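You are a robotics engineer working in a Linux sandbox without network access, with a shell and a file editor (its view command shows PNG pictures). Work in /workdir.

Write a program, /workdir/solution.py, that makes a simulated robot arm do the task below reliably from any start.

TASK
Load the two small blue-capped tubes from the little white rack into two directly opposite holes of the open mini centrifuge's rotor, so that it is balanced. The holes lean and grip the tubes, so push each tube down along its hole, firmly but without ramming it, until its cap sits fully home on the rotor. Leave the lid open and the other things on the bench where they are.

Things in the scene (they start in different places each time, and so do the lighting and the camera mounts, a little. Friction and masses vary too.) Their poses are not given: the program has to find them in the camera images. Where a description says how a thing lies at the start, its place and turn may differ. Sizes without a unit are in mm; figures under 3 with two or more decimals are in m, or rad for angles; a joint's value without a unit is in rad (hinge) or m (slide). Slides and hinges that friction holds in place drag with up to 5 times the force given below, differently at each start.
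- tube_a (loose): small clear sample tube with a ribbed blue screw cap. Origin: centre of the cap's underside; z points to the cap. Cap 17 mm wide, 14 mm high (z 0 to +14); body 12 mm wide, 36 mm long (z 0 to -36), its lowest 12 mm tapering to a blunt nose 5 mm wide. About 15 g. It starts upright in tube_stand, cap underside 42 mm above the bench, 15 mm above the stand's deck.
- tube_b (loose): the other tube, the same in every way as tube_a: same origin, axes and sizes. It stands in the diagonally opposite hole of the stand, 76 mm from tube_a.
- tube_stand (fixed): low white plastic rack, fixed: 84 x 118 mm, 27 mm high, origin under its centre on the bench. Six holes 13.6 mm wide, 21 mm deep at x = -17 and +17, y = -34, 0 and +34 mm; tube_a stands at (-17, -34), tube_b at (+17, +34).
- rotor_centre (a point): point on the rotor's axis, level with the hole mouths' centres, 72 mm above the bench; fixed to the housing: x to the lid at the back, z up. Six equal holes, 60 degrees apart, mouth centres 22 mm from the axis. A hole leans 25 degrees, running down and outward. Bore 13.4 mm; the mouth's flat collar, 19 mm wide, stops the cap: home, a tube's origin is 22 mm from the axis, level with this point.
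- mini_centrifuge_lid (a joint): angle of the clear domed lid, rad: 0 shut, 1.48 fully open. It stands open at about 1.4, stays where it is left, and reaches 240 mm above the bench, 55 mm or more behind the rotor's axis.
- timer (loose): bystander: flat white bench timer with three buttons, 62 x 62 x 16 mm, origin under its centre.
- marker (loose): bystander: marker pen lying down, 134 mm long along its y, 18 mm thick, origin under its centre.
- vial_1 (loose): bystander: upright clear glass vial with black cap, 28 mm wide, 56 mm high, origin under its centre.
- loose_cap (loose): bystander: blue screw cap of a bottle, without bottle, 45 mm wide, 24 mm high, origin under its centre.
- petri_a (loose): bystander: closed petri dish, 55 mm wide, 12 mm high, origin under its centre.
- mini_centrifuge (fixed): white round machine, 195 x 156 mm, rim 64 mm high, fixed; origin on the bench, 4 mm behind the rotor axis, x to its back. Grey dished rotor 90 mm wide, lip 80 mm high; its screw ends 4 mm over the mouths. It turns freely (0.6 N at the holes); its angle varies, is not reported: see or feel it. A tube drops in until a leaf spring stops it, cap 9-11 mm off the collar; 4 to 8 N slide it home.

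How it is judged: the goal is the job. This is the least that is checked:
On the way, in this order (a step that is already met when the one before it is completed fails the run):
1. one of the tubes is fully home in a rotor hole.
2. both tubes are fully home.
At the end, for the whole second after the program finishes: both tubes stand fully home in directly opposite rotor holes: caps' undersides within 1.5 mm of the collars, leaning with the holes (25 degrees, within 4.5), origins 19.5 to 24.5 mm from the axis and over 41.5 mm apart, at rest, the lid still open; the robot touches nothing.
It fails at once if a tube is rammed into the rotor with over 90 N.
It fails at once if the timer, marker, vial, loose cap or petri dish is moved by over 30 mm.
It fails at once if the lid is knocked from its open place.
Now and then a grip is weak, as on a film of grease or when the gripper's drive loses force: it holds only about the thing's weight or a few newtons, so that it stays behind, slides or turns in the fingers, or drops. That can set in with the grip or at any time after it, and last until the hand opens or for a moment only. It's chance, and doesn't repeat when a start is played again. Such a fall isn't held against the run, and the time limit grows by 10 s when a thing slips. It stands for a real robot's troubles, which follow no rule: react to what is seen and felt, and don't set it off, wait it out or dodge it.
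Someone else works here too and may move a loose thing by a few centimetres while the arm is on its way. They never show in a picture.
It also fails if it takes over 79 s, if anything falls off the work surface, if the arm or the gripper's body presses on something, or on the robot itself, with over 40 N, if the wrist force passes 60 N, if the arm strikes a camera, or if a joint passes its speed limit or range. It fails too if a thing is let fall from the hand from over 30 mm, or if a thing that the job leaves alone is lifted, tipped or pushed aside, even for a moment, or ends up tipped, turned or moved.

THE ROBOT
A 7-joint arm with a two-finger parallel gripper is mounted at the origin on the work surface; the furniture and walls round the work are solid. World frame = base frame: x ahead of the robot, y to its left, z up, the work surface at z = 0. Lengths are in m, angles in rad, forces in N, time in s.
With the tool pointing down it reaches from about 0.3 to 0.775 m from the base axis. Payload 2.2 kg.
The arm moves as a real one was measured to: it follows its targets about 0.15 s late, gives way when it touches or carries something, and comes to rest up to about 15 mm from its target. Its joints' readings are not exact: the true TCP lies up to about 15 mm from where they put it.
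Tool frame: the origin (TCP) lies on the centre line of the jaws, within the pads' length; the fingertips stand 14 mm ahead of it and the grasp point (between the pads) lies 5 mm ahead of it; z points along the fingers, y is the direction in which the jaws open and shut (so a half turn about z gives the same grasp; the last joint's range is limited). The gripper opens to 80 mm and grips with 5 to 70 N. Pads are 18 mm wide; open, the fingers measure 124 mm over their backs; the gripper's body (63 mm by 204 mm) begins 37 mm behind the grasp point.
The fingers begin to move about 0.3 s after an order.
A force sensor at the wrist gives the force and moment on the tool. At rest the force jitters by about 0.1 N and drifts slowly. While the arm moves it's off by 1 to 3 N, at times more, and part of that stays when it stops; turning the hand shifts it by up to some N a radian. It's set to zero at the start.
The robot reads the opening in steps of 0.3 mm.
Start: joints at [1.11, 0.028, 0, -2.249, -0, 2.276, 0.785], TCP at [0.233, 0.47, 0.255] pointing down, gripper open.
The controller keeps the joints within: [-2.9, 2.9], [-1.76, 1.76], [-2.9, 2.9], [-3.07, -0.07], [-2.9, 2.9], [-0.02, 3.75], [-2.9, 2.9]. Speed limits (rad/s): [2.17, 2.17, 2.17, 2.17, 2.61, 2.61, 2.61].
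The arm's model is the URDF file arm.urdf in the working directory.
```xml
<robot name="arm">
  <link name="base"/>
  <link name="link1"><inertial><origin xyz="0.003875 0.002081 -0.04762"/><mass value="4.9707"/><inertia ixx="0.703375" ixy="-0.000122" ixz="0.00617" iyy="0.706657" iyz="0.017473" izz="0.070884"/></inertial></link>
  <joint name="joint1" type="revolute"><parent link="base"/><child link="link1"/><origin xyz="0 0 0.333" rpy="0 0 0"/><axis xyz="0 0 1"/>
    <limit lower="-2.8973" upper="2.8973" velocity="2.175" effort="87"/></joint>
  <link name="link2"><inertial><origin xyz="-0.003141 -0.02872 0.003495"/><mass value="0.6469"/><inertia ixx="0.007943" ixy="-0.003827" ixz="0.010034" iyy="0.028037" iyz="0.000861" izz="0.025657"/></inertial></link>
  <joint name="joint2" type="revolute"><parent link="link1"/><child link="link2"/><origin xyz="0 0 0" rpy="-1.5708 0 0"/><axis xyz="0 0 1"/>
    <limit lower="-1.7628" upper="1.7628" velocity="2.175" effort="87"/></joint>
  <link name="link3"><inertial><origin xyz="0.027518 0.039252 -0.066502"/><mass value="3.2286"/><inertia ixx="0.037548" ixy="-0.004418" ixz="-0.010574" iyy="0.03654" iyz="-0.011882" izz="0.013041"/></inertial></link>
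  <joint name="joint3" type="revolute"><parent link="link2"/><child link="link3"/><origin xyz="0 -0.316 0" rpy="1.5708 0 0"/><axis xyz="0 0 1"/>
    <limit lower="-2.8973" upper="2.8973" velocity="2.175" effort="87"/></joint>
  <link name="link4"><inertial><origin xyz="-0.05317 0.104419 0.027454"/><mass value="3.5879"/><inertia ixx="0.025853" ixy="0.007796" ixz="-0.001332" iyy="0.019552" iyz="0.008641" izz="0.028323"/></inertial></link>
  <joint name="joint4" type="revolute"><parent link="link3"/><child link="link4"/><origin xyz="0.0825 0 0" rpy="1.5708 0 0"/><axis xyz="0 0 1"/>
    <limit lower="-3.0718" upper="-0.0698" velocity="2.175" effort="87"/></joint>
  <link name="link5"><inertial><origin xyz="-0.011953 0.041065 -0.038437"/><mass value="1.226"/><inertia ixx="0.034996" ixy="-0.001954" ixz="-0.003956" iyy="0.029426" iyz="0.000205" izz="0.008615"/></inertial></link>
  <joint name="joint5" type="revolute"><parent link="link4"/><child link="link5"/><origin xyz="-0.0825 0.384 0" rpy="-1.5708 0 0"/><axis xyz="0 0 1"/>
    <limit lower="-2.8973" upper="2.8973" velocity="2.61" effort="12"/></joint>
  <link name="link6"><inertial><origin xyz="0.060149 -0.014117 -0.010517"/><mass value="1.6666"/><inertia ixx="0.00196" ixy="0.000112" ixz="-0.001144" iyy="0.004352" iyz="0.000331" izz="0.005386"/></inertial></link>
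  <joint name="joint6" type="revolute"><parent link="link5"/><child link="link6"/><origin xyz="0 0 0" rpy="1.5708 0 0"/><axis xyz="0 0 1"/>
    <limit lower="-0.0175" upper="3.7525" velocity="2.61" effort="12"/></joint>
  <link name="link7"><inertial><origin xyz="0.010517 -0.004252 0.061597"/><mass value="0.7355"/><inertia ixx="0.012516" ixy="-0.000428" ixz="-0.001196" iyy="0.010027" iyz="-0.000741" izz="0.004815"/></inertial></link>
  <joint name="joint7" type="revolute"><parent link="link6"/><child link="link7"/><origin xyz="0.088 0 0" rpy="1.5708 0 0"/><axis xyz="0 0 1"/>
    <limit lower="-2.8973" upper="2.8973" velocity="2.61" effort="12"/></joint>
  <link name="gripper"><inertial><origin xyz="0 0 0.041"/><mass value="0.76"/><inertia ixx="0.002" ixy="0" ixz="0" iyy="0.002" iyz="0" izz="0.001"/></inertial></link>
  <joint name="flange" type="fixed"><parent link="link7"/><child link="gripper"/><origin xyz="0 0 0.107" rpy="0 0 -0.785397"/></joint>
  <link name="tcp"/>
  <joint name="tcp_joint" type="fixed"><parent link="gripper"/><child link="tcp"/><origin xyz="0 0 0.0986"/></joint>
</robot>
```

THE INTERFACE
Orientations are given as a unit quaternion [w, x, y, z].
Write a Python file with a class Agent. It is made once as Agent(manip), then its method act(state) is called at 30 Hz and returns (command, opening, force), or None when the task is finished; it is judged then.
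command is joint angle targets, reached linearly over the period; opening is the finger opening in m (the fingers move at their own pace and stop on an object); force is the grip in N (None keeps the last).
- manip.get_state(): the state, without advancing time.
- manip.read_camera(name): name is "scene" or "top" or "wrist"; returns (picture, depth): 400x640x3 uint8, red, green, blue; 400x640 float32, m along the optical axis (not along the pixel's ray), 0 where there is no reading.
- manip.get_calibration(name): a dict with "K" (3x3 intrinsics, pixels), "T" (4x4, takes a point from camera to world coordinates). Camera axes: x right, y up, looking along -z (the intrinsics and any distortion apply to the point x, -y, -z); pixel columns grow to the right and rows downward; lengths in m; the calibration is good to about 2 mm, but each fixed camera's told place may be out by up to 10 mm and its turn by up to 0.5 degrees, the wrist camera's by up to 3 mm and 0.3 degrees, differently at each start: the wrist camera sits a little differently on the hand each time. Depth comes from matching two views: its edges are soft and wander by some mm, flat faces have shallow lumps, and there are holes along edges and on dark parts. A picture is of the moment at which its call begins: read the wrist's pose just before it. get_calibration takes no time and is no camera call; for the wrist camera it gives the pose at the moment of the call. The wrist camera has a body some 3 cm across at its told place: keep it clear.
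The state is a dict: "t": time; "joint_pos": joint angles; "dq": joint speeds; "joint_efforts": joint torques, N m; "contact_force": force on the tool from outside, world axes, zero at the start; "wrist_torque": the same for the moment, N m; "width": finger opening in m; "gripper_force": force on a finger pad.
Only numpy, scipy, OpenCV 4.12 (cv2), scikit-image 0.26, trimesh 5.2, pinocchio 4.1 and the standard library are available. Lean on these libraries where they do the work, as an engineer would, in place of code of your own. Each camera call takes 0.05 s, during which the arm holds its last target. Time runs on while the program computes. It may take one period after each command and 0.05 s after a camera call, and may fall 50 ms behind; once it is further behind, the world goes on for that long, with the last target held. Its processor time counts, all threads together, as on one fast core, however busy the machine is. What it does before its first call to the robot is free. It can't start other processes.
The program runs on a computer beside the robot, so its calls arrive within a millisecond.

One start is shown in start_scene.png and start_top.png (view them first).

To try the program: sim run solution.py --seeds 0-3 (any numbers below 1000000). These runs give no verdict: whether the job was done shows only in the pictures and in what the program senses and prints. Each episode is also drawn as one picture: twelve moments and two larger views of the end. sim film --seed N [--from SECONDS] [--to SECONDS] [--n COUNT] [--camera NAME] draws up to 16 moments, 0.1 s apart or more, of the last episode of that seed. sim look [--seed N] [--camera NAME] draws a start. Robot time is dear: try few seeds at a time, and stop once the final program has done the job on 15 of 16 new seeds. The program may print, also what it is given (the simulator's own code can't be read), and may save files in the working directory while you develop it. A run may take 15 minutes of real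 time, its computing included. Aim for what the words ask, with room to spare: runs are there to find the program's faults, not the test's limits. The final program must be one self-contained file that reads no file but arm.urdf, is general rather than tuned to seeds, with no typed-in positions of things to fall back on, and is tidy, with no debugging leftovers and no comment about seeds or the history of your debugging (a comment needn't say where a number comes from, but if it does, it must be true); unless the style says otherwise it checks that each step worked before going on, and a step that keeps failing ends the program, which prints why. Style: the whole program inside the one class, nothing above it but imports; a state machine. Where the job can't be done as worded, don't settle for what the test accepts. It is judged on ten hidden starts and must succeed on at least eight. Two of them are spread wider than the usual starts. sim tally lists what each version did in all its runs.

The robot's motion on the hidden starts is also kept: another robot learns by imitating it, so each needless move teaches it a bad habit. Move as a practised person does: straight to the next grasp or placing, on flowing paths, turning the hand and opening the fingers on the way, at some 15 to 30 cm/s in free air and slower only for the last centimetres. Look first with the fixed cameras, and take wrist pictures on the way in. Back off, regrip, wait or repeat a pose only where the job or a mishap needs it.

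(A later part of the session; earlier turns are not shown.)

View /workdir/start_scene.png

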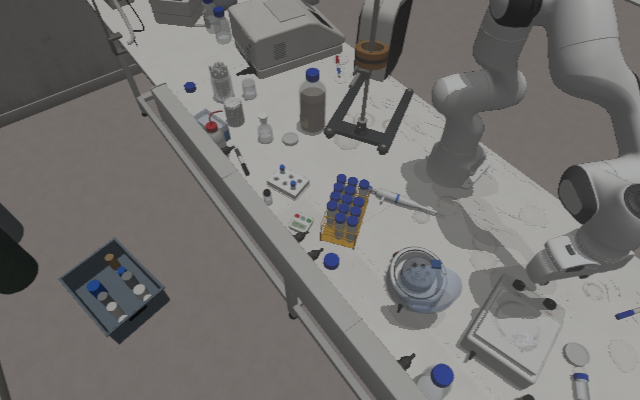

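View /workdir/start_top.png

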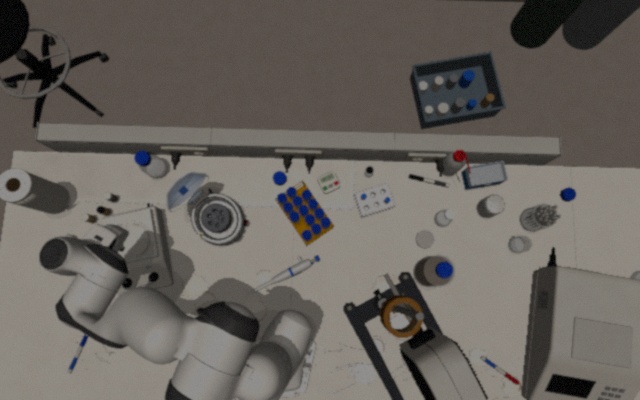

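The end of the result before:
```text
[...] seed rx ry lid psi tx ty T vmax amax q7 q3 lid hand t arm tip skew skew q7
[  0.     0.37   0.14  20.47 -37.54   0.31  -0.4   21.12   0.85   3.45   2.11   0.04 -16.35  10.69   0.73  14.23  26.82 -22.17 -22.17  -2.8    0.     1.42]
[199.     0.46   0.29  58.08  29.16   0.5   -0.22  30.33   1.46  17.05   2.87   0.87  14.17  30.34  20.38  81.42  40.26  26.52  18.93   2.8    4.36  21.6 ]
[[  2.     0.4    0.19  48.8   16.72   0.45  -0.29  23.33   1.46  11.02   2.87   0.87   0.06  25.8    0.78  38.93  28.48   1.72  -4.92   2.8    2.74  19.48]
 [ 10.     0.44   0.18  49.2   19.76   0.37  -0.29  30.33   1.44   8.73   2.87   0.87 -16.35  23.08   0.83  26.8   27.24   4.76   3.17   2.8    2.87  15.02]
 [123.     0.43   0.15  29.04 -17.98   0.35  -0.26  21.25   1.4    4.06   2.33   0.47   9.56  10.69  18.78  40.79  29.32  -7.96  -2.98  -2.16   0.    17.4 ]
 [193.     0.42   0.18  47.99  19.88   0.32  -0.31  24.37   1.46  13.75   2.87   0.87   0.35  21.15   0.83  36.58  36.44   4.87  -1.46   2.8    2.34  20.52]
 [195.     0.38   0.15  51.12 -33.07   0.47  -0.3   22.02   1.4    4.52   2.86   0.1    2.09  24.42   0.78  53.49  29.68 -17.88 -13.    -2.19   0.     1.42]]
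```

```bash
cd /workdir && cat > dev/k5.py <<'E'
import sys;sys.path.insert(0,'.')
import kin,inspect
from kin import *
src=inspect.getsource(one).replace("    sk=[","    return a,T,Q,hr\n    sk=[");exec(src)
for s in(10,2):
  a,T,Q,hr=one(s);print(a.postures)
  for t,q in list(zip(T,Q))[::12]:print('%.1f'%t,q.round(2),a.pose(q).translation.round(3),round(a.hand_room(a.pose(q),rim(a))*1e3))
r=pickle.load(open('data/run_1633949.pkl','rb'));d={'state':r['pics'][0]['st']}
for p in r['pics'][::-1]: d[p['cam']]=(p['i'],p['z'],p['c'])
a=Agent(M(d));a.act(d['state']);a.act(d['state']);q=np.array([-0.83,0.65,0.26,-2.14,0.06,3.24,-2.76]);r=a.arm_room(q,a.obstacles);i=np.argsort(r)[:8];print(np.c_[a.obstacles[i],r[i]],[a.data.oMi[n].translation for n in(4,5,7)])
E
OPENBLAS_NUM_THREADS=1 python dev/k5.py
```

```text
(array([ 0.6188,  0.1468, -0.2201, -2.5259,  0.4569,  2.7377,  2.7973]), array([ 1.2437,  0.2385, -0.8   , -2.4899,  0.4973,  2.6864,  2.7973]))
0.0 [ 1.11  0.03  0.   -2.25 -0.    2.28  0.79] [0.233 0.47  0.253] 201
0.4 [ 1.07 -0.04 -0.   -2.36  0.    2.31  0.77] [0.238 0.433 0.246] 172
0.8 [ 0.91 -0.24 -0.   -2.62  0.03  2.36  0.57] [0.253 0.326 0.231] 107
1.2 [ 0.66 -0.43 -0.   -2.82  0.07  2.33  0.18] [0.267 0.216 0.222] 95
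1.6 [ 0.32 -0.56 -0.01 -2.92  0.13  2.27 -0.31] [0.282 0.105 0.217] 149
2.0 [-0.08 -0.54 -0.01 -2.91  0.2   2.23 -0.84] [ 0.297 -0.006  0.215] 214
2.4 [-0.43 -0.39 -0.02 -2.79  0.26  2.23 -1.33] [ 0.312 -0.117  0.215] 305
2.8 [-0.67 -0.17 -0.02 -2.58  0.3   2.22 -1.7 ] [ 0.326 -0.228  0.211] 402
3.3 [-0.78  0.17 -0.02 -2.4   0.32  2.36 -1.88] [ 0.338 -0.313  0.136] 466
3.8 [-0.76  0.33 -0.02 -2.38  0.32  2.49 -1.88] [ 0.338 -0.313  0.074] 463
4.2 [-0.76  0.36 -0.02 -2.38  0.32  2.51 -1.88] [ 0.338 -0.313  0.063] 463
4.6 [-0.76  0.35 -0.02 -2.38  0.32  2.51 -1.88] [ 0.338 -0.313  0.064] 463
5.0 [-0.78  0.19 -0.02 -2.4   0.32  2.38 -1.88] [ 0.338 -0.313  0.126] 465
5.5 [-0.77 -0.07  0.05 -2.47  0.28  2.22 -1.97] [ 0.347 -0.262  0.211] 426
5.9 [-0.65 -0.22  0.24 -2.63  0.17  2.3  -2.2 ] [ 0.367 -0.152  0.215] 282
6.3 [-0.51 -0.32  0.46 -2.73  0.05  2.46 -2.48] [ 0.387 -0.041  0.215] 169
6.7 [-0.37 -0.3   0.65 -2.74 -0.06  2.64 -2.68] [0.41  0.082 0.214] 104
7.2 [-0.27 -0.04  0.65 -2.63 -0.06  2.74 -2.44] [0.429 0.167 0.177] 32
7.7 [-0.25  0.14  0.6  -2.58 -0.04  2.83 -2.18] [0.439 0.178 0.135] -5
8.1 [-0.21  0.17  0.56 -2.57 -0.01  2.85 -1.94] [0.44  0.178 0.125] -12
8.5 [-0.17  0.17  0.52 -2.57  0.01  2.84 -1.7 ] [0.439 0.178 0.124] -11
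8.9 [-0.13  0.17  0.49 -2.57  0.04  2.84 -1.46] [0.439 0.177 0.123] -1
9.3 [-0.09  0.17  0.45 -2.57  0.06  2.83 -1.22] [0.439 0.176 0.123] -2
9.7 [-0.05  0.17  0.41 -2.56  0.08  2.82 -0.98] [0.439 0.176 0.122] -11
10.1 [-0.    0.17  0.37 -2.56  0.11  2.82 -0.74] [0.439 0.176 0.121] -10
10.5 [ 0.04  0.16  0.33 -2.56  0.13  2.81 -0.5 ] [0.439 0.175 0.121] -7
10.9 [ 0.08  0.16  0.29 -2.56  0.15  2.81 -0.26] [0.439 0.175 0.121] -5
11.3 [ 0.12  0.16  0.25 -2.55  0.18  2.8  -0.02] [0.439 0.175 0.121] 2
11.7 [ 0.17  0.16  0.21 -2.55  0.2   2.8   0.22] [0.439 0.175 0.121] 1
12.1 [ 0.21  0.16  0.17 -2.55  0.23  2.79  0.46] [0.439 0.175 0.121] -9
12.5 [ 0.25  0.16  0.13 -2.55  0.25  2.79  0.7 ] [0.439 0.175 0.122] -9
12.9 [ 0.29  0.16  0.09 -2.54  0.27  2.78  0.94] [0.439 0.175 0.122] -8
13.3 [ 0.33  0.16  0.05 -2.54  0.3   2.77  1.18] [0.44  0.175 0.123] -9
13.7 [ 0.38  0.15  0.01 -2.54  0.32  2.77  1.42] [0.44  0.176 0.124] 0
14.1 [ 0.42  0.15 -0.03 -2.54  0.34  2.76  1.66] [0.44  0.176 0.125] -3
14.5 [ 0.46  0.15 -0.07 -2.53  0.37  2.76  1.9 ] [0.44  0.177 0.126] -15
14.9 [ 0.5   0.15 -0.11 -2.53  0.39  2.75  2.14] [0.441 0.178 0.127] -16
15.3 [ 0.55  0.15 -0.15 -2.53  0.42  2.75  2.38] [0.441 0.178 0.128] -8
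15.7 [ 0.59  0.15 -0.19 -2.53  0.44  2.74  2.62] [0.441 0.179 0.129] 9
16.1 [ 0.62  0.15 -0.22 -2.53  0.46  2.74  2.79] [0.442 0.18  0.131] 24
16.5 [ 0.62  0.18 -0.21 -2.51  0.48  2.75  2.78] [0.443 0.184 0.122] 22
16.9 [ 0.61  0.24 -0.18 -2.49  0.54  2.79  2.74] [0.446 0.192 0.104] 16
17.3 [ 0.6   0.27 -0.16 -2.47  0.57  2.8   2.73] [0.447 0.195 0.095] 14
17.7 [ 0.6   0.29 -0.15 -2.46  0.58  2.81  2.72] [0.448 0.197 0.091] 13
18.1 [ 0.6   0.29 -0.15 -2.46  0.58  2.81  2.72] [0.448 0.197 0.091] 13
18.5 [ 0.6   0.29 -0.15 -2.46  0.58  2.81  2.72] [0.448 0.197 0.091] 13
18.9 [ 0.6   0.29 -0.15 -2.46  0.58  2.81  2.72] [0.448 0.197 0.091] 13
19.4 [ 0.6   0.28 -0.15 -2.47  0.58  2.81  2.72] [0.448 0.197 0.093] 13
19.8 [ 0.54  0.05 -0.15 -2.56  0.58  2.7   2.72] [0.434 0.181 0.16 ] 31
20.2 [ 0.33 -0.16 -0.12 -2.63  0.56  2.54  2.61] [0.427 0.119 0.214] 98
20.6 [-0.04 -0.19 -0.04 -2.63  0.52  2.38  2.26] [0.417 0.007 0.215] 199
21.0 [-0.44 -0.12  0.07 -2.53  0.47  2.21  1.85] [ 0.408 -0.104  0.215] 301
21.4 [-0.78  0.03  0.16 -2.35  0.43  2.08  1.5 ] [ 0.399 -0.215  0.211] 403
21.9 [-0.89  0.3   0.19 -2.28  0.41  2.24  1.37] [ 0.395 -0.262  0.117] 445
22.4 [-0.88  0.42  0.19 -2.26  0.41  2.33  1.37] [ 0.395 -0.262  0.069] 450
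22.8 [-0.88  0.43  0.19 -2.26  0.41  2.35  1.37] [ 0.395 -0.262  0.063] 451
23.2 [-0.88  0.42  0.19 -2.26  0.41  2.33  1.37] [ 0.395 -0.262  0.069] 450
23.7 [-0.88  0.19  0.18 -2.28  0.41  2.13  1.39] [ 0.395 -0.26   0.168] 443
24.1 [-0.56 -0.01  0.01 -2.4   0.42  2.1   1.63] [ 0.401 -0.185  0.214] 376
24.5 [-0.08 -0.14 -0.26 -2.55  0.42  2.25  2.01] [ 0.408 -0.092  0.215] 294
24.9 [ 0.4  -0.24 -0.53 -2.66  0.43  2.43  2.4 ] [ 0.414 -0.006  0.215] 216
25.3 [ 0.97 -0.26 -0.8  -2.67  0.44  2.62  2.78] [0.423 0.113 0.214] 111
25.8 [ 1.23  0.05 -0.85 -2.54  0.44  2.64  2.85] [0.437 0.178 0.167] 29
26.3 [ 1.29  0.23 -0.85 -2.48  0.44  2.65  2.85] [0.443 0.186 0.134] 9
26.7 [ 1.28  0.27 -0.83 -2.48  0.47  2.67  2.82] [0.442 0.183 0.124] 11
27.1 [ 1.22  0.31 -0.77 -2.49  0.55  2.7   2.75] [0.439 0.175 0.105] 20
27.5 [ 1.19  0.33 -0.74 -2.49  0.6   2.72  2.71] [0.438 0.171 0.096] 26
27.9 [ 1.17  0.34 -0.72 -2.5   0.62  2.73  2.68] [0.437 0.169 0.091] 29
28.3 [ 1.17  0.34 -0.72 -2.5   0.62  2.73  2.68] [0.437 0.169 0.091] 29
28.7 [ 1.17  0.34 -0.72 -2.5   0.62  2.73  2.68] [0.437 0.169 0.091] 29
29.1 [ 1.17  0.34 -0.72 -2.5   0.62  2.73  2.68] [0.437 0.169 0.091] 29
29.6 [ 1.17  0.34 -0.72 -2.5   0.62  2.73  2.68] [0.437 0.169 0.091] 29
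30.0 [ 1.23  0.12 -0.85 -2.58  0.3   2.68  2.84] [0.426 0.155 0.137] 39
(array([ 1.2379,  0.0926, -0.7498, -2.6455,  0.5497,  2.8016,  2.7973]), array([ 1.2773,  0.1423, -0.8   , -2.5711,  0.4333,  2.6582,  2.7973]))
0.0 [ 1.11  0.03  0.   -2.25 -0.    2.28  0.79] [0.233 0.47  0.253] 172
0.4 [ 1.06 -0.03  0.   -2.34  0.    2.31  0.77] [0.245 0.435 0.246] 138
0.9 [ 0.81 -0.2   0.03 -2.59  0.03  2.38  0.6 ] [0.283 0.319 0.229] 50
1.3 [ 0.51 -0.31  0.07 -2.72  0.07  2.39  0.3 ] [0.318 0.213 0.22 ] 51
1.7 [ 0.16 -0.34  0.12 -2.76  0.13  2.38 -0.07] [0.353 0.107 0.216] 67
2.1 [-0.2  -0.28  0.18 -2.7   0.19  2.38 -0.46] [0.387 0.    0.215] 142
2.5 [-0.51 -0.14  0.23 -2.55  0.24  2.37 -0.79] [ 0.422 -0.106  0.215] 239
2.9 [-0.75  0.07  0.26 -2.34  0.27  2.37 -1.03] [ 0.457 -0.212  0.207] 343
3.4 [-0.83  0.36  0.28 -2.23  0.29  2.55 -1.11] [ 0.474 -0.263  0.113] 384
3.9 [-0.83  0.47  0.28 -2.22  0.29  2.64 -1.11] [ 0.474 -0.263  0.068] 385
4.3 [-0.83  0.49  0.28 -2.22  0.29  2.65 -1.11] [ 0.474 -0.263  0.063] 385
4.7 [-0.83  0.46  0.28 -2.22  0.29  2.63 -1.11] [ 0.474 -0.263  0.072] 385
5.1 [-0.81  0.22  0.26 -2.23  0.29  2.41 -1.03] [ 0.473 -0.259  0.176] 389
5.5 [-0.58  0.04  0.12 -2.36  0.33  2.36 -0.52] [ 0.46  -0.196  0.214] 323
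5.9 [-0.33 -0.06 -0.03 -2.48  0.36  2.41  0.04] [ 0.448 -0.14   0.215] 259
6.3 [-0.09 -0.13 -0.17 -2.58  0.4   2.48  0.6 ] [ 0.438 -0.09   0.215] 216
6.7 [ 0.15 -0.21 -0.32 -2.67  0.44  2.55  1.16] [ 0.428 -0.043  0.215] 191
7.1 [ 0.4  -0.27 -0.47 -2.74  0.48  2.62  1.72] [0.417 0.007 0.215] 180
7.6 [ 0.72 -0.34 -0.63 -2.8   0.52  2.7   2.35] [0.403 0.074 0.215] 144
8.1 [ 1.1  -0.28 -0.75 -2.78  0.55  2.77  2.8 ] [0.384 0.171 0.199] 66
8.6 [ 1.22  0.03 -0.75 -2.66  0.55  2.79  2.8 ] [0.398 0.189 0.143] 29
9.0 [ 1.24  0.09 -0.75 -2.64  0.55  2.8   2.79] [0.4  0.19 0.13] 24
9.4 [ 1.2   0.18 -0.67 -2.6   0.72  2.81  2.68] [0.403 0.198 0.113] 19
9.8 [ 1.16  0.24 -0.61 -2.57  0.83  2.81  2.61] [0.406 0.204 0.099] 15
10.2 [ 1.15  0.27 -0.58 -2.55  0.87  2.82  2.58] [0.407 0.207 0.092] 13
10.6 [ 1.14  0.28 -0.58 -2.55  0.88  2.82  2.57] [0.407 0.207 0.091] 13
11.0 [ 1.14  0.28 -0.58 -2.55  0.88  2.82  2.57] [0.407 0.207 0.091] 13
11.4 [ 1.14  0.28 -0.58 -2.55  0.88  2.82  2.57] [0.407 0.207 0.091] 13
11.9 [ 1.14  0.28 -0.58 -2.55  0.88  2.82  2.57] [0.407 0.207 0.091] 13
12.3 [ 1.12  0.17 -0.58 -2.6   0.88  2.82  2.57] [0.404 0.203 0.114] 20
12.7 [ 0.97 -0.23 -0.57 -2.76  0.88  2.82  2.55] [0.392 0.173 0.2  ] 65
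13.1 [ 0.58 -0.34 -0.48 -2.82  0.84  2.71  2.39] [0.398 0.07  0.215] 151
13.5 [ 0.11 -0.27 -0.34 -2.74  0.78  2.5   2.11] [ 0.404 -0.042  0.215] 240
13.9 [-0.32 -0.11 -0.18 -2.55  0.71  2.31  1.8 ] [ 0.411 -0.154  0.215] 344
14.3 [-0.66  0.09 -0.06 -2.3   0.65  2.16  1.56] [ 0.418 -0.265  0.211] 453
14.8 [-0.75  0.37 -0.01 -2.16  0.63  2.26  1.47] [ 0.421 -0.316  0.118] 498
15.3 [-0.73  0.48 -0.01 -2.13  0.63  2.33  1.47] [ 0.421 -0.316  0.07 ] 501
15.7 [-0.73  0.5  -0.01 -2.13  0.63  2.34  1.47] [ 0.421 -0.316  0.063] 501
16.1 [-0.73  0.48 -0.01 -2.13  0.63  2.33  1.47] [ 0.421 -0.316  0.069] 501
16.6 [-0.75  0.26 -0.02 -2.18  0.63  2.18  1.48] [ 0.42  -0.314  0.167] 497
17.0 [-0.52  0.04 -0.13 -2.35  0.59  2.18  1.67] [ 0.415 -0.236  0.214] 425
17.4 [-0.08 -0.14 -0.35 -2.57  0.53  2.31  2.03] [ 0.407 -0.127  0.215] 319
17.8 [ 0.38 -0.29 -0.58 -2.71  0.45  2.46  2.41] [ 0.4   -0.025  0.215] 226
18.2 [ 0.9  -0.37 -0.8  -2.75  0.39  2.57  2.76] [0.392 0.1   0.215] 125
18.7 [ 1.23 -0.12 -0.85 -2.64  0.37  2.6   2.85] [0.392 0.184 0.178] 30
19.2 [ 1.31  0.11 -0.85 -2.57  0.37  2.62  2.85] [0.402 0.195 0.138] 4
19.6 [ 1.33  0.15 -0.85 -2.56  0.38  2.64  2.84] [0.402 0.195 0.128] 2
20.0 [ 1.28  0.2  -0.79 -2.58  0.48  2.67  2.75] [0.398 0.187 0.11 ] 11
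20.4 [ 1.25  0.24 -0.75 -2.58  0.56  2.7   2.69] [0.396 0.182 0.098] 17
20.8 [ 1.23  0.26 -0.73 -2.58  0.59  2.71  2.65] [0.395 0.179 0.091] 21
21.2 [ 1.23  0.26 -0.73 -2.58  0.59  2.71  2.65] [0.395 0.179 0.091] 22
21.6 [ 1.23  0.26 -0.73 -2.58  0.59  2.71  2.65] [0.395 0.179 0.091] 22
22.0 [ 1.23  0.26 -0.73 -2.58  0.59  2.71  2.65] [0.395 0.179 0.091] 22
22.5 [ 1.23  0.26 -0.73 -2.58  0.59  2.71  2.65] [0.395 0.179 0.091] 22
22.9 [ 1.24  0.1  -0.8  -2.63  0.37  2.67  2.77] [0.389 0.172 0.122] 27
23.3 [ 1.24 -0.06 -0.87 -2.68  0.18  2.62  2.87] [0.38  0.16  0.149] 40
[[ 0.132  -0.288   0.528   0.0085]
 [ 0.132  -0.288   0.54    0.0096]
 [ 0.132  -0.288   0.552   0.0123]
 [ 0.132  -0.288   0.564   0.0167]
 [ 0.132  -0.288   0.576   0.0224]
 [ 0.132  -0.288   0.588   0.0292]
 [ 0.132  -0.288   0.6     0.037 ]
 [ 0.132  -0.288   0.612   0.0455]] [array([ 0.1882, -0.1743,  0.5352]), array([ 0.3905, -0.2553,  0.2085]), array([ 0.4476, -0.3117,  0.2446])]
```

```bash
cd /workdir && cat > dev/k6.py <<'E'
import sys;sys.path.insert(0,'.')
from c import *
from off import M
from solution import Agent
import time
L=[]
for f in sorted(glob.glob('data/run_*.pkl')):
    r=pickle.load(open(f,'rb'));d={'state':r['pics'][0]['st']}
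    for p in r['pics'][::-1]: d[p['cam']]=(p['i'],p['z'],p['c'])
    true=[p for p in r['pics'] if p.get('hole_angle') is not None]
    a=Agent(M(d));a.act(d['state']);v=a.look_from('top');a.find_centrifuge(v);K=d['top'][2]['K']
    t=time.process_time()
    g=np.float32(cv2.cvtColor(d['top'][0],cv2.COLOR_RGB2GRAY))
    ang=np.radians(np.arange(0,360,10));C=a.rotor+np.mgrid[-10:11,-10:11,0:1].reshape(3,-1).T*.001
    ring=cv2.remap(g,a.project(C[:,None]+.022*a.heading(ang),v.camera,K)[0],None,cv2.INTER_LINEAR)
    rip=-(ring@np.exp(6j*ang))/ring.sum(1);i=abs(rip).argmax();an=np.angle(rip[i])/6
    t=time.process_time()-t
    print(f[9:16],round(abs(rip[i]),3),(C[i]-a.rotor)[:2],true and ((C[i]-true[0]['rotor'])[:2],round((np.degrees(an-true[0]['hole_angle'])+30)%60-30,1)),t)
    u=a.project(C[i],v.camera,K)[0].astype(int);L.append(cv2.resize(d['top'][0][u[1]-20:u[1]+20,u[0]-20:u[0]+20,::-1],None,fx=6,fy=6,interpolation=cv2.INTER_CUBIC))
cv2.imwrite('pics/s.png',grid(L,4))
r=pickle.load(open('data/run_1633949.pkl','rb'));d={'state':r['pics'][0]['st']}
for p in r['pics'][::-1]: d[p['cam']]=(p['i'],p['z'],p['c'])
a=Agent(M(d));a.act(d['state']);a.act(d['state']);a.loaded=1;a.target=a.postures[0]
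f=a.swing_elbow
def g(q,P):
    r=f(q,P);print(q.round(2),a.arm_room(q,P).min(),P[a.arm_room(q,P).argmin()],r.round(2),a.arm_room(r,P).min());return r
a.swing_elbow=g;a.plan_at_rack(a.racked[1])
E
OPENBLAS_NUM_THREADS=1 python dev/k6.py
```

View /workdir/pics/s.png

```text
1620445 0.107 [ 0.001 -0.002] (array([ 0.0012, -0.0015]), np.float64(-0.2)) 0.0019099710000001213
1632612 0.103 [0.003 0.002] (array([0.0001, 0.0042]), np.float64(-0.3)) 0.0018473500000000254
1633949 0.122 [0.002 0.   ] (array([0.0089, 0.0071]), np.float64(-1.2)) 0.0018456999999998391
1692725 0.08 [0.002 0.002] (array([0.0005, 0.0065]), np.float64(-1.3)) 0.0024379009999999646
1743535 0.157 [ 0.003 -0.001] (array([ 0.0025, -0.0018]), np.float64(1.9)) 0.0023899310000001783
1761762 0.042 [0.001 0.001] (array([ 0.0041, -0.0035]), np.float64(-1.0)) 0.001708049999999961
1845751 0.085 [0.001 0.001] (array([-0.0088,  0.0037]), np.float64(0.3)) 0.0017462710000000214
1848894 0.113 [ 0.001 -0.001] (array([-0.012 ,  0.0003]), np.float64(-0.0)) 0.0018502410000000857
1875854 0.106 [-0.002 -0.002] (array([-0.0012,  0.0041]), np.float64(-2.2)) 0.0018118600000001095
1891384 0.082 [0.002 0.003] (array([0.0018, 0.0025]), np.float64(-2.4)) 0.0017583420000000238
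1897459 0.098 [ 0.002 -0.001] (array([ 0.0049, -0.003 ]), np.float64(0.4)) 0.0018359310000000129
[-0.84  0.65  0.25 -2.14 -0.02  3.24 -2.7 ] 0.005248949265346747 [ 0.132 -0.288  0.528] [-0.83  0.65  0.26 -2.14  0.06  3.24 -2.76] 0.007597563074762476
```

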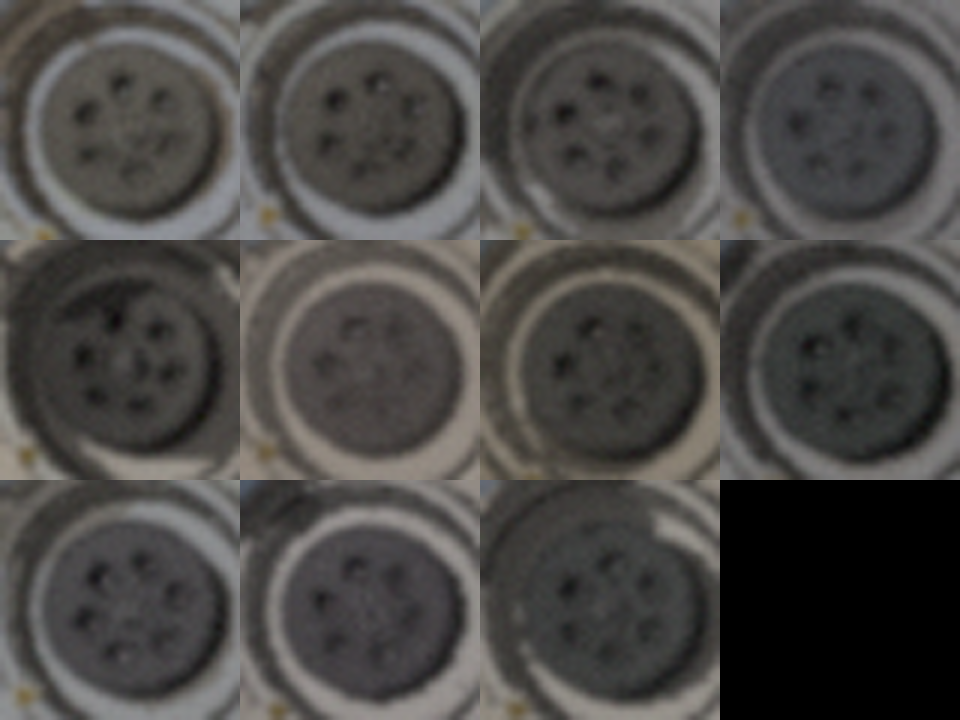

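```bash
cd /workdir && cat > dev/e3.py <<'E'
from ed import *
edit('''        self.postures = self.plan_loading([self.lid_angle])[1]
        self.racked''','''        angles = self.spot_holes(top) + self.HOLES
        self.plan_loading(angles[np.cos(angles - self.lid_angle) > 0.68], (-1, 1))
        self.racked''',
'''0.0032, np.radians(25)
''','''0.0032, np.radians(25)
    HOLES = np.radians(np.arange(0, 360, 60))
''',
'left > 0.25 and self.hole_angle is None and','left > 0.25 and not self.rotor_views and',
'''            angle = (self.lid_angle if self.hole_angle is None else self.hole_angle) + np.pi * self.loaded
''','''            angle = self.hole_angle + np.pi * self.loaded
''',
'''            if abs(skew) > 0.5 or self.pose(easy)''','''            if self.pose(easy)''',
'''            skew = tool.rotation[:, 1] @ self.unit(mouth - self.rotor)
''','',
'''            options.append((strain + (max(0, 0.016 - room) / 0.005) ** 2 + (skew / 0.2) ** 2, q))
''','''            skew = abs(tool.rotation[:, 1] @ self.unit(mouth - self.rotor))
            options.append((strain + (max(0, 0.016 - room) / 0.005) ** 2 + (skew / 0.2) ** 2 + 100 * (skew > 0.5), q))
''',
'''        self.postures = self.place = self.slot = self.stray = self.held = None
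''','''        self.postures = self.planned_angle = None
        self.place = self.slot = self.stray = self.held = None
''',
'''        near, upright = self.obstacles_near(origin, 0.19), self.easy_posture(origin, 0)
''','''        near, tall = self.obstacles_near(origin, 0.19)
        upright = self.easy_posture(origin, 0)
''',
'np.linspace(-2.6, 2.6, 21)','np.linspace(-2.6, 2.6, 41)',
'''            cost = effort + self.crowding(self.hand_room(self.pose(q), near))
            options.append(SimpleNamespace(posture=q, effort=effort, cost=cost))
''','''            options.append(SimpleNamespace(posture=q, effort=effort, cost=effort + self.crowding(q, near, tall[:0])))
''',
'''        return SimpleNamespace(camera=camera, depth=depth, points=points, blue=blue, caps=caps)
''','''        return SimpleNamespace(camera=camera, intrinsics=intrinsics, picture=picture, depth=depth,
                               points=points, blue=blue, caps=caps)
''',
'''    def racked_origin(self''','''    def spot_holes(self, view):
        """The rough angle of one hole, from the ring of six dark spots that a distant camera sees."""
        angles = np.radians(np.arange(0, 360, 10))
        centres = self.rotor + 0.001 * np.mgrid[-7:8, -7:8, :1].reshape(3, -1, 1).transpose(1, 2, 0)
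        pixels = self.project(centres + self.MOUTH_RADIUS * self.heading(angles), view.camera, view.intrinsics)[0]
        rings = cv2.remap(view.picture, pixels, None, cv2.INTER_LINEAR).mean(axis=2)
        ripples = -rings @ np.exp(6j * angles) / rings.sum(axis=1)
        return np.angle(max(ripples, key=abs)) / 6

    def racked_origin(self''')
method('plan_loading','''
    def plan_loading(self, angles, windings):
        """Choose the easiest of these first holes, and arm postures for it and for the hole opposite."""
        plans = []
        for angle, winding in itertools.product(angles, windings):
            costs, postures = zip(*(self.plan_at_rotor(self.slanted_grip(slant), self.hole(angle + turn), winding)
                                    for slant, turn in zip(self.GRIP_SLANTS, (0, np.pi))))
            plans.append((sum(costs), angle, postures))
        _, self.planned_angle, self.postures = min(plans, key=lambda plan: plan[0])
        self.hole_angle = self.planned_angle
''')
method('find_rotor','''
    def find_rotor(self, view):
        """Update the rotor's centre and the first hole's angle, and plan anew if the rotor has turned."""
        centre = self.fit_dish(view)
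        angle = None if centre is None else self.fit_holes(view, centre)
        if angle is None:
            return
        self.rotor_views += 1
        weight = 1 / min(self.rotor_views, 2)
        self.rotor = self.rotor + weight * (centre - self.rotor)
        if self.loaded == 1 and self.held:
            filled = [each for each in angle + self.HOLES
                      if any(np.linalg.norm(cap.centre - self.hole(each)[0]) < 0.011 for cap in view.caps)]
            if len(filled) == 1 and np.cos(filled[0] - self.hole_angle) < 0.9:
                self.hole_angle = filled[0]
        turned = (angle - self.hole_angle + np.pi / 6) % (np.pi / 3) - np.pi / 6
        self.hole_angle += turned if abs(turned) > 0.05 else weight * turned
        if np.cos(self.hole_angle - self.planned_angle) < np.cos(np.radians(10)):
            self.plan_loading([self.hole_angle], [np.sign(self.postures[0][6])])
''')
for n in('plan_order','crowding','obstacles_near','rack_options'): method(n,'')
method('plan_at_rack','''
    def plan_order(self, pair):
        """The nearer tube goes first, unless the two slants fit their surroundings better the other way round."""
        def room(order):
            return min(self.plan_at_rack(origin, index)[1] for index, origin in enumerate(order))

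        usual = room(pair)
        return pair[::-1] if usual < 0.02 and room(pair[::-1]) > usual else pair

    def plan_at_rack(self, origin, index):
        """Posture and clearance for an upright tube that is bound for the first or the second hole.

        The posture adds the least turning and is clear of obstacles there and on the way out.
        """
        def crowding(room):
            return (max(0, self.CLEARANCE - room) / 0.004) ** 2

        distance = np.linalg.norm(self.obstacles[:, :2] - origin[:2], axis=1)
        near = self.obstacles[(distance < 0.28) & (self.obstacles[:, 2] > 0.055)]
        tall = self.obstacles[(distance < 0.1 + self.obstacles[:, 2]) & (self.obstacles[:, 2] > 0.12)]
        grip, onward = self.slanted_grip(self.GRIP_SLANTS[index]), self.postures[index]
        span = self.pose(onward).translation - origin
        haste = np.linalg.norm(span) / np.linalg.norm(self.pose(self.target).translation - origin)
        upright = self.easy_posture(origin, 0)
        options = []
        for last_joint in np.linspace(-2.6, 2.6, 41):
            easy = np.r_[upright[:6], last_joint]
            q, miss = self.solve(self.tool_for(grip, (origin, self.UP), self.pose(easy).rotation[:, 0]), easy, 0.2)
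            effort = np.sum((q - [self.target, onward, easy]) ** 2, axis=1) @ [haste, 1, 2]
            options.append((effort + 1e4 * miss, q))
        least, best = np.inf, None
        for effort, q in sorted(options, key=lambda option: option[0]):
            if effort > least or effort + crowding(self.hand_room(self.pose(q), near)) > least:
                continue
            q = self.swing_elbow(q, tall)
            way = [q] + [self.shift(q + share ** 2 * (onward - q), np.r_[(origin + share * span)[:2], height])
                         for share, height in ((0, 0.12), (0.04, 0.19), (0.15, 0.21), (0.3, self.TRAVEL_HEIGHT))]
            room = min(self.arm_room(step, tall).min(initial=self.hand_room(self.pose(step), near)) for step in way)
            if effort + crowding(room) < least:
                least, best = effort + crowding(room), (q, room)
        return best
''')
edit('goal = self.plan_at_rack(self.racked[0])','goal = self.plan_at_rack(self.racked[0], self.loaded)[0]')
edit('''        if s.hole_angle is None:
            an=s.psi+np.arange(6)*np.pi/3;s.hole_angle,s.postures=s.plan_loading(an[np.cos(an-s.lid_angle)>.68])
''','',"s.postures=s.plan_loading([s.lid_angle])[1];","an=s.psi+s.HOLES;s.plan_loading(an[np.cos(an-s.lid_angle)>.68],(-1,1));",f='dev/kin.py')
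edit("a.plan_at_rack(a.racked[k])","a.plan_at_rack(a.racked[k],k)[0]","a.act(d['state']);a.act(d['state']);print(f[9:16],end=' ')","a.act(d['state']);t=time.process_time();a.act(d['state']);print(f[9:16],round(time.process_time()-t,2),end=' ')",f='dev/k3.py')
edit("s.plan_at_rack(s.held,p)","s.plan_at_rack(p,s.loaded)[0]",f='dev/f_lay.py')
edit("def plan_loading(s,a):","def plan_loading(s,*a):","plan_loading(a)","plan_loading(*a)",f='dev/f_askew.py')
edit("hole=s.hole() if s.lid_angle is not None","hole=s.hole() if s.hole_angle is not None","plan_loading=lambda s:(np.degrees(s.lid_angle),)","plan_loading=lambda s:(np.degrees([s.lid_angle,s.hole_angle]),s.postures)",f='dev/wrap.py')
E
python dev/e3.py; OPENBLAS_NUM_THREADS=1 python dev/k3.py;  OPENBLAS_NUM_THREADS=1 python dev/kin.py 300
```

```text
1620445 0.54 [ 0.442 -0.219] [-0.01  0.39 -0.43 -2.5  -0.33  3.05  1.94] hand 53 arm 70 74ms | [ 0.43  -0.294] [-0.77  0.5   0.07 -2.11  0.5   2.32  1.44] hand 52 arm 40 68ms | 
1632612 0.47 [ 0.421 -0.301] [-0.73  0.47  0.07 -2.15  0.16  2.43 -1.87] hand 49 arm 39 50ms | [ 0.448 -0.372] [-0.48  0.56 -0.2  -2.34 -0.07  3.37 -2.09] hand 42 arm 41 47ms | 
1633949 1.21 [ 0.506 -0.417] [-0.56  0.67 -0.13 -1.89  0.6   2.69 -0.51] hand 25 arm 43 244ms | [ 0.536 -0.346] [-0.68  0.64  0.14 -2.13  0.26  3.26 -2.76] hand 16 arm 37 87ms | 
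1692725 0.45 [ 0.411 -0.212] [-0.65  0.37  0.13 -2.34  0.11  2.49 -1.96] hand 46 arm 68 44ms | [ 0.367 -0.276] [ 0.28  0.52 -0.7  -2.67  0.29  3.37 -1.65] hand 34 arm 56 81ms | 
1743535 0.52 [ 0.348 -0.252] [-0.77  0.31  0.11 -2.44  0.08  2.52 -2.07] hand 61 arm 65 48ms | [ 0.361 -0.328] [ 0.15  0.55 -0.7  -2.59  0.23  3.33 -1.61] hand 49 arm 87 81ms | 
1761762 0.43 [ 0.361 -0.252] [-0.75  0.33  0.11 -2.4   0.09  2.5  -2.06] hand 56 arm 74 56ms | [ 0.379 -0.325] [-0.53  0.45 -0.11 -2.6   0.14  3.52 -2.28] hand 37 arm 35 77ms | 
1845751 0.77 [ 0.502 -0.332] [-0.66  0.56  0.07 -2.07  0.47  2.73 -0.72] hand 32 arm 41 196ms | [ 0.453 -0.391] [-0.25  0.62 -0.46 -2.26 -0.2   3.26 -1.62] hand 36 arm 65 70ms | 
1848894 0.44 [ 0.349 -0.224] [-0.73  0.28  0.13 -2.49  0.09  2.54 -2.07] hand 47 arm 73 51ms | [ 0.327 -0.296] [-0.09  0.36 -0.53 -2.46 -0.55  2.6  -0.02] hand 44 arm 69 91ms | 
1875854 0.45 [ 0.378 -0.284] [-0.77  0.39  0.09 -2.29  0.08  2.45 -2.06] hand 52 arm 49 52ms | [ 0.393 -0.358] [ 0.07  0.6  -0.69 -2.46  0.05  3.25 -1.48] hand 38 arm 37 175ms | 
1891384 1.16 [ 0.5   -0.377] [-0.59  0.6  -0.05 -2.01  0.56  2.76 -0.5 ] hand 34 arm 40 301ms | [ 0.536 -0.311] [-0.66  0.61  0.13 -2.21  0.04  3.3  -2.56] hand 19 arm 37 77ms | 
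1897459 0.55 [ 0.476 -0.311] [-0.76  0.52  0.14 -2.11  0.36  2.6  -1.16] hand 34 arm 41 91ms | [ 0.428 -0.368] [-0.73  0.52  0.06 -2.39  0.19  3.41 -2.52] hand 42 arm 38 62ms | 
seed rx ry lid psi tx ty T vmax amax q7 q3 lid hand t arm tip skew skew q7
[  0.     0.37   0.14  20.47 -37.54   0.31  -0.4   21.02   0.85   3.42   2.04   0.08   0.06   6.27   0.73  22.02  26.38 -22.17 -22.17  -2.8    0.     1.38]
[299.     0.46   0.29  59.54  29.16   0.5   -0.22  25.55  11.79 213.03   2.87   0.87  14.17  30.43  20.38  96.77  40.1   26.52  18.93   2.8    4.36  21.7 ]
[[  2.     0.4    0.19  48.8   16.72   0.45  -0.29  22.15   1.46   8.99   2.87   0.87   0.06  29.04   0.88  36.48  27.44   1.72  -4.92   2.8    2.74  18.3 ]
 [123.     0.43   0.15  29.04 -17.98   0.35  -0.26  21.28   1.4    3.9    2.33   0.47   9.56  10.69  18.88  40.72  29.89  -7.96  -2.98  -2.16   0.    17.43]
 [193.     0.42   0.18  47.99  19.88   0.32  -0.31  22.62   1.46   8.97   2.87   0.87   0.35  21.86   0.83  55.48  36.09   4.87  -1.46   2.8    2.34  18.77]
 [195.     0.38   0.15  51.12 -33.07   0.47  -0.3   21.95   1.11   4.55   2.86   0.28   3.46  25.55   0.78  38.81  32.24 -17.88 -13.    -2.19   0.    18.1 ]
 [261.     0.4    0.23  55.11  15.77   0.42  -0.27  22.25   1.46   8.75   2.87   0.87   1.88  27.76   0.88  35.8   30.72   0.77  -4.79   2.8    0.87  18.4 ]
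 [264.     0.41   0.21  35.71 -33.72   0.35  -0.38  24.02   1.41   6.94   2.62   0.67  10.93   6.27  15.68  22.02  31.33 -18.51 -18.51  -1.83   0.    20.13]
 [275.     0.45   0.26  21.6  -19.1    0.37  -0.39  24.17   1.06   3.58   2.17   0.66  12.27   6.86  15.63  26.69  30.28  -4.1   -9.08  -1.77   0.    11.93]
 [289.     0.44   0.15  31.98 -19.91   0.33  -0.29  22.17   1.41   6.59   2.42   0.5    9.61  10.67  19.73  45.37  29.02  -4.91  -4.91  -2.19   0.    18.32]
 [295.     0.38   0.15  58.09  -3.83   0.36  -0.36  23.52  11.79 213.03   2.87   0.87   9.62  22.14   0.83  26.65  31.13  -9.23 -14.49   2.8    1.35  19.63]]
```

```bash
cd /workdir && cat > dev/k5.py <<'E'
import sys;sys.path.insert(0,'.')
import kin,inspect
from kin import *
src=inspect.getsource(one).replace("    sk=[","    return a,T,Q,hr\n    sk=[");exec(src)
for s in map(int,sys.argv[1:]):
  a,T,Q,hr=one(s);print(a.postures);i=abs(np.diff(Q,2,axis=0)).max(1).argmax()
  for t,q in list(zip(T,Q))[i-10:i+10]:print('%.2f'%t,q.round(2),a.pose(q).translation.round(3),round(a.hand_room(a.pose(q),rim(a))*1e3))
E
OPENBLAS_NUM_THREADS=1 python dev/k5.py 295
```

```text
(array([-0.3803, -0.0176,  0.8   , -2.7919,  0.451 ,  2.9486,  2.7973]), array([ 1.1642,  0.0531, -0.8   , -2.6352,  0.3374,  2.6007,  2.7973]))
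7.60 [-0.43 -0.06  0.85 -2.79  0.39  2.92  2.85] [0.382 0.145 0.138] 33
7.63 [-0.43 -0.05  0.85 -2.79  0.39  2.92  2.85] [0.382 0.145 0.136] 33
7.67 [-0.43 -0.04  0.85 -2.79  0.39  2.93  2.85] [0.382 0.145 0.134] 33
7.70 [-0.43 -0.03  0.85 -2.79  0.39  2.94  2.85] [0.383 0.145 0.133] 33
7.73 [-0.43 -0.03  0.85 -2.79  0.39  2.94  2.85] [0.383 0.146 0.132] 33
7.77 [-0.44 -0.02  0.85 -2.79  0.39  2.94  2.85] [0.383 0.146 0.131] 33
7.80 [-0.44 -0.02  0.85 -2.79  0.39  2.95  2.85] [0.383 0.146 0.131] 33
7.83 [-0.44 -0.02  0.85 -2.79  0.39  2.95  2.85] [0.383 0.146 0.131] 33
7.87 [-0.44 -0.02  0.85 -2.79  0.39  2.95  2.85] [0.383 0.146 0.131] 33
7.95 [-0.44 -0.02  0.85 -2.79  0.39  2.95  2.85] [0.383 0.146 0.13 ] 33
7.98 [-0.44 -0.01  0.85 -2.79  0.38  2.95  2.86] [0.383 0.146 0.129] 33
8.02 [-0.46 -0.    0.87 -2.79  0.37  2.96  2.87] [0.383 0.146 0.128] 33
8.05 [-0.25  0.    0.66 -2.79  0.36  2.97  2.87] [0.384 0.147 0.127] 32
8.08 [ 0.14  0.01  0.26 -2.79  0.36  2.97  2.87] [0.384 0.147 0.125] 32
8.12 [ 0.33  0.02  0.08 -2.79  0.37  2.97  2.87] [0.385 0.148 0.124] 31
8.15 [ 0.33  0.02  0.08 -2.78  0.37  2.98  2.87] [0.385 0.148 0.122] 30
8.18 [ 0.33  0.03  0.08 -2.78  0.37  2.98  2.86] [0.386 0.149 0.121] 30
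8.22 [ 0.33  0.04  0.08 -2.78  0.38  2.99  2.86] [0.386 0.15  0.119] 29
8.25 [ 0.33  0.04  0.09 -2.78  0.38  2.99  2.86] [0.386 0.15  0.118] 29
8.28 [ 0.33  0.05  0.09 -2.77  0.39  2.99  2.86] [0.387 0.151 0.116] 28
```

```bash
cd /workdir && cat > dev/e3.py <<'E'
from ed import *
edit('''            q = self.solve(pin.SE3(start.rotation, position(depth) + miss), self.target)[0]
            yield self.drive(q, force=-push * axis)
''','''            tool = pin.SE3(start.rotation, position(depth) + miss)
            q = self.target + self.unhurried(self.solve(tool, self.target)[0] - self.target, self.PERIOD)
            yield self.drive(self.shift(q, tool.translation), force=-push * axis)
''',
'''            change = share * (self.goal - eased)
            eased = eased + change * min(1, 0.6 * dt / (np.abs(change).max() + 1e-9))
''','''            eased = eased + self.unhurried(share * (self.goal - eased), dt)
''',
'''    def drive(self''','''    @staticmethod
    def unhurried(change, seconds):
        """As much of a change of posture as can be made gently in this time."""
        return change * min(1, 0.6 * seconds / (np.abs(change).max() + 1e-9))

    def drive(self''')
E
python dev/e3.py; OPENBLAS_NUM_THREADS=1 python dev/k5.py 295 | tail -12; sed -n '120,345p' solution.py
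```

```text
18.23 [ 0.57 -0.5  -0.78 -2.84  0.17  2.51  2.35] [ 0.365 -0.002  0.215] 186
18.27 [ 0.6  -0.49 -0.79 -2.84  0.18  2.51  2.4 ] [0.366 0.006 0.215] 179
18.30 [ 0.62 -0.49 -0.79 -2.84  0.2   2.51  2.45] [0.366 0.014 0.215] 172
18.38 [ 0.69 -0.47 -0.79 -2.82  0.23  2.5   2.56] [0.368 0.036 0.215] 152
18.42 [ 0.71 -0.47 -0.79 -2.82  0.24  2.5   2.61] [0.368 0.045 0.215] 144
18.45 [ 0.74 -0.46 -0.8  -2.81  0.25  2.49  2.65] [0.369 0.054 0.215] 135
18.48 [ 0.77 -0.45 -0.8  -2.8   0.26  2.49  2.69] [0.37  0.063 0.214] 126
18.52 [ 0.8  -0.44 -0.8  -2.79  0.27  2.49  2.72] [0.37  0.073 0.214] 117
18.55 [ 0.83 -0.42 -0.8  -2.78  0.27  2.48  2.75] [0.371 0.082 0.214] 108
18.63 [ 0.9  -0.39 -0.8  -2.76  0.29  2.48  2.8 ] [0.372 0.102 0.212] 87
18.67 [ 0.92 -0.38 -0.8  -2.75  0.29  2.48  2.81] [0.373 0.109 0.211] 80
18.70 [ 0.94 -0.36 -0.8  -2.74  0.29  2.48  2.82] [0.373 0.116 0.209] 73
        return state

    # ------------------------------------------------------------------ states

    def survey(self):
        """Find the centrifuge, the tubes and the obstacles with the fixed cameras."""
        if self.mount is None:
            self.calibrate_wrist()
        top = self.look_from("top")
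        yield self.drive(self.target)
        if not self.find_centrifuge(top):
            return self.retry("the open centrifuge is not to be seen", "SURVEY")
        self.racked = self.find_pair(top) or self.find_pair(self.look_from("scene"))
        if not self.racked:
            return self.retry("the two tubes are not to be seen in their rack", "SURVEY")
        self.note_bystanders(top)
        angles = self.spot_holes(top) + self.HOLES
        self.plan_loading(angles[np.cos(angles - self.lid_angle) > 0.68], (-1, 1))
        self.racked = self.plan_order(self.racked)
        return "REACH"

    def reach(self):
        """Bring the open fingers round a racked tube's cap, glancing at the rotor in passing."""
        grip = self.slanted_grip(self.GRIP_SLANTS[self.loaded])
        goal = self.plan_at_rack(self.racked[0], self.loaded)[0]
        seen = False

        def wanted(gone, left):
            passing = left > 0.25 and not self.rotor_views and self.in_view(self.rotor, 70)
            return passing or (0.008 < left < 0.16 and self.in_view(self.racked[0], 30))

        def watch(view, left):
            nonlocal seen
            if left > 0.25:
                self.find_rotor(view)
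                return None
            origins = self.find_racked(view, self.racked[0], self.racked[1:])
            if not origins:
                return None
            shift, self.racked[0] = np.linalg.norm(origins[0] - self.racked[0]), origins[0]
            if shift > max(0.008, left / 2):
                return self.retry("the tube has moved", "REACH")
            seen = True
            self.goal = self.align(self.goal, grip, (origins[0], self.UP))
            return None

        self.opening = self.OPEN_PICK
        diverted = yield from self.travel(goal, self.way_out(), self.way_up()[::-1], wanted, watch)
        if diverted:
            return diverted
        self.slot = self.racked.pop(0)
        self.place = self.slot, self.UP
        return "GRASP" if seen else self.retry("the tube is not in its place", "SEARCH")

    def grasp(self):
        """Close on the cap and check that it is felt between the pads."""
        widths = collections.deque(maxlen=3)

        def stopped():
            widths.append(self.sensed["width"])
            return max(widths) < 0.02 and np.ptp(widths) < 0.0005

        yield from self.hold(1.0, self.arrived)
        if not self.arrived():
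            yield from self.rise(self.way_up())
            return self.retry("something holds the hand back from the tube", "SEARCH")
        self.opening = 0.0
        yield from self.hold(1.5, stopped)
        if self.sensed["width"] < self.EMPTY_WIDTH or self.sensed["gripper_force"] < 2:
            return self.retry("the fingers got no hold on the tube", "SEARCH")
        tool, self.stray = self.pose(self.sensed["joint_pos"]), None
        self.held = tool.actInv(self.place[0]) * [1, 0, 1], self.unit(self.place[1] @ tool.rotation * [1, 0, 1])
        return "CARRY"

    def carry(self):
        """Bring the nose over the hole, watching the tube in the fingers and the rotor on the way in."""
        def wanted(gone, left):
            return 0.06 < gone < 0.11 or (0.02 < left < 0.2 and self.in_view(self.rotor, 50))

        def watch(view, left):
            if not self.find_held(view):
                return self.retry("the tube slipped out of the fingers", "SEARCH")
            if left < 0.2:
                self.find_rotor(view)
            self.goal = self.over_hole()
            return None

        self.rotor_views = 0
        diverted = yield from self.travel(self.over_hole(), self.way_up(), self.way_off_lid()[::-1], wanted, watch)
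        return diverted or "AIM"

    def aim(self):
        """Check that the nose points into the mouth, and follow it if it has moved in the fingers."""
        for _ in range(self.RETRIES):
            view = self.look()
            if not self.find_held(view):
                return self.retry("the tube slipped out of the fingers", "SEARCH")
            self.find_rotor(view)
            goal = self.over_hole()
            miss = np.linalg.norm(self.pose(goal).translation - self.pose(self.target).translation)
            if self.rotor_views and miss < 0.003:
                return "INSERT"
            diverted = yield from self.travel(goal)
            if diverted:
                return diverted
        return self.retry("the tube will not line up with its hole", "AIM")

    def insert(self):
        """Slide the tube along its hole until the collar stops it; back out if it has not gone in."""
        entered = yield from self.push_home(self.held)
        view = self.look()
        if (entered and self.seat_gap(view, self.hole()) is not None) or not self.find_held(view):
            return "RELEASE"
        back = self.pose(self.over_hole()).translation - self.pose(self.target).translation
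        diverted = yield from self.rise([back[2] * self.hole()[1], back])
        return diverted or self.retry("the tube caught on the hole's mouth", "AIM")

    def release(self):
        """Open just enough to free the cap."""
        self.opening, self.held = self.OPEN_RELEASE, None
        yield from self.hold(1.5, lambda: self.sensed["width"] > self.OPEN_RELEASE - 0.003)
        return "CHECK"

    def check(self):
        """Measure how far the cap stands off its collar."""
        view = self.look()
        self.find_rotor(view)
        gap = self.seat_gap(view, self.hole())
        yield self.drive(self.target)
        if gap is None:
            return self.retry("the tube is not in its hole", "SEARCH")
        if gap > self.HOME_GAP:
            return self.retry("a tube stands proud of its collar", "PRESS")
        self.loaded += 1
        return "WITHDRAW" if self.loaded == 2 else "REACH" if self.racked else "SEARCH"

    def withdraw(self):
        """Lift the hand clear and take a last look at both tubes."""
        self.opening = self.OPEN_PICK
        yield from self.rise(self.way_off_lid())
        view = self.look()
        self.find_rotor(view)
        for index in (0, 1):
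            gap = self.seat_gap(view, self.hole(self.hole_angle + np.pi * index))
            if gap is not None and gap > self.HOME_GAP:
                self.loaded = index
                return self.retry("a tube stands proud of its collar", "PRESS")
        print("Both tubes are home in opposite holes.")
        return "DONE"

    def press(self):
        """Push a tube that stands in its hole home with the shut fingertips on the cap's high edge."""
        mouth, axis = self.hole()
        along = self.slanted_grip(self.GRIP_SLANTS[self.loaded])[1]
        edge = self.unit(along[2] * along - self.UP)
        touch = self.FINGERTIP - self.CAP_HEIGHT * along - self.CAP_RADIUS * edge, along
        above = self.align(self.postures[self.loaded], touch, (mouth + 0.02 * axis, axis))
        yield from self.travel(above)
        self.opening = 0.0
        yield from self.hold(1.5, lambda: self.sensed["width"] < 0.003)
        yield from self.push_home(touch)
        self.opening = self.OPEN_PICK
        yield from self.travel(above)
        yield from self.hold(1.0, lambda: self.sensed["width"] > self.OPEN_RELEASE)
        return "CHECK"

    def search(self):
        """Look for a lost tube: in its hole, in the rack, then anywhere on the bench."""
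        if self.stray is None:
            self.stray = self.pose(self.target).translation
        yield from self.let_go()
        view = self.look()
        if self.at_rotor(0.1):
            self.find_rotor(view)
            gap = self.seat_gap(view, self.hole())
            if gap is not None:
                return "PRESS" if gap > self.HOME_GAP else "CHECK"
        self.racked = self.find_racked(view, self.slot, self.racked) + self.racked
        if self.racked:
            return "REACH"
        for name in ("wrist", "top", "scene"):
            strays = self.find_strays(view if name == "wrist" else self.look_from(name), self.stray)
            if strays:
                self.stray = strays[0].centre
                return "FETCH"
        state = self.retry("the lost tube is not to be seen", "SEARCH")
        if state == "SEARCH":
            share = (0.5, 0.9, 0.2)[self.troubles["the lost tube is not to be seen"] - 1]
            yield from self.travel(self.lookout(self.rotor + share * (self.slot - self.rotor)), self.way_out())
        return state

    def fetch(self):
        """Look at a fallen tube from above and bring the open fingers round its cap."""
        yield from self.travel(self.lookout(self.stray), self.way_out())
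        view = self.look()
        self.place = self.find_lying(view, self.stray)
        if self.place is None:
            return self.retry("the fallen tube cannot be made out", "SEARCH")
        if self.place[1][2] > 0.9:
            self.racked = [self.place[0]]
            return "REACH"
        plan = self.plan_on_bench(self.place, view)
        if plan is None:
            print("Giving up: the fallen tube lies where the hand cannot get at it.")
            return "FAILED"
        grip, goal = plan

        def watch(view, left):
            place = self.find_lying(view, self.place[0])
            if place is None:
                return None
            if np.linalg.norm(place[0] - self.place[0]) > 0.012 or place[1] @ self.place[1] < 0.97:
                self.stray = place[0]
                return self.retry("the tube has moved", "FETCH")
            self.place = place
            self.goal = self.solve(self.tool_for(grip, place, self.UP), self.goal)[0]
            return None

        diverted = yield from self.travel(goal, [], [0.12 * self.UP, 0.05 * self.UP],
                                          lambda gone, left: 0.012 < left < 0.1, watch)
        return diverted or "GRASP"

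    # ---------------------------------------------------------------- planning

    @staticmethod
    def unit(vector):
```

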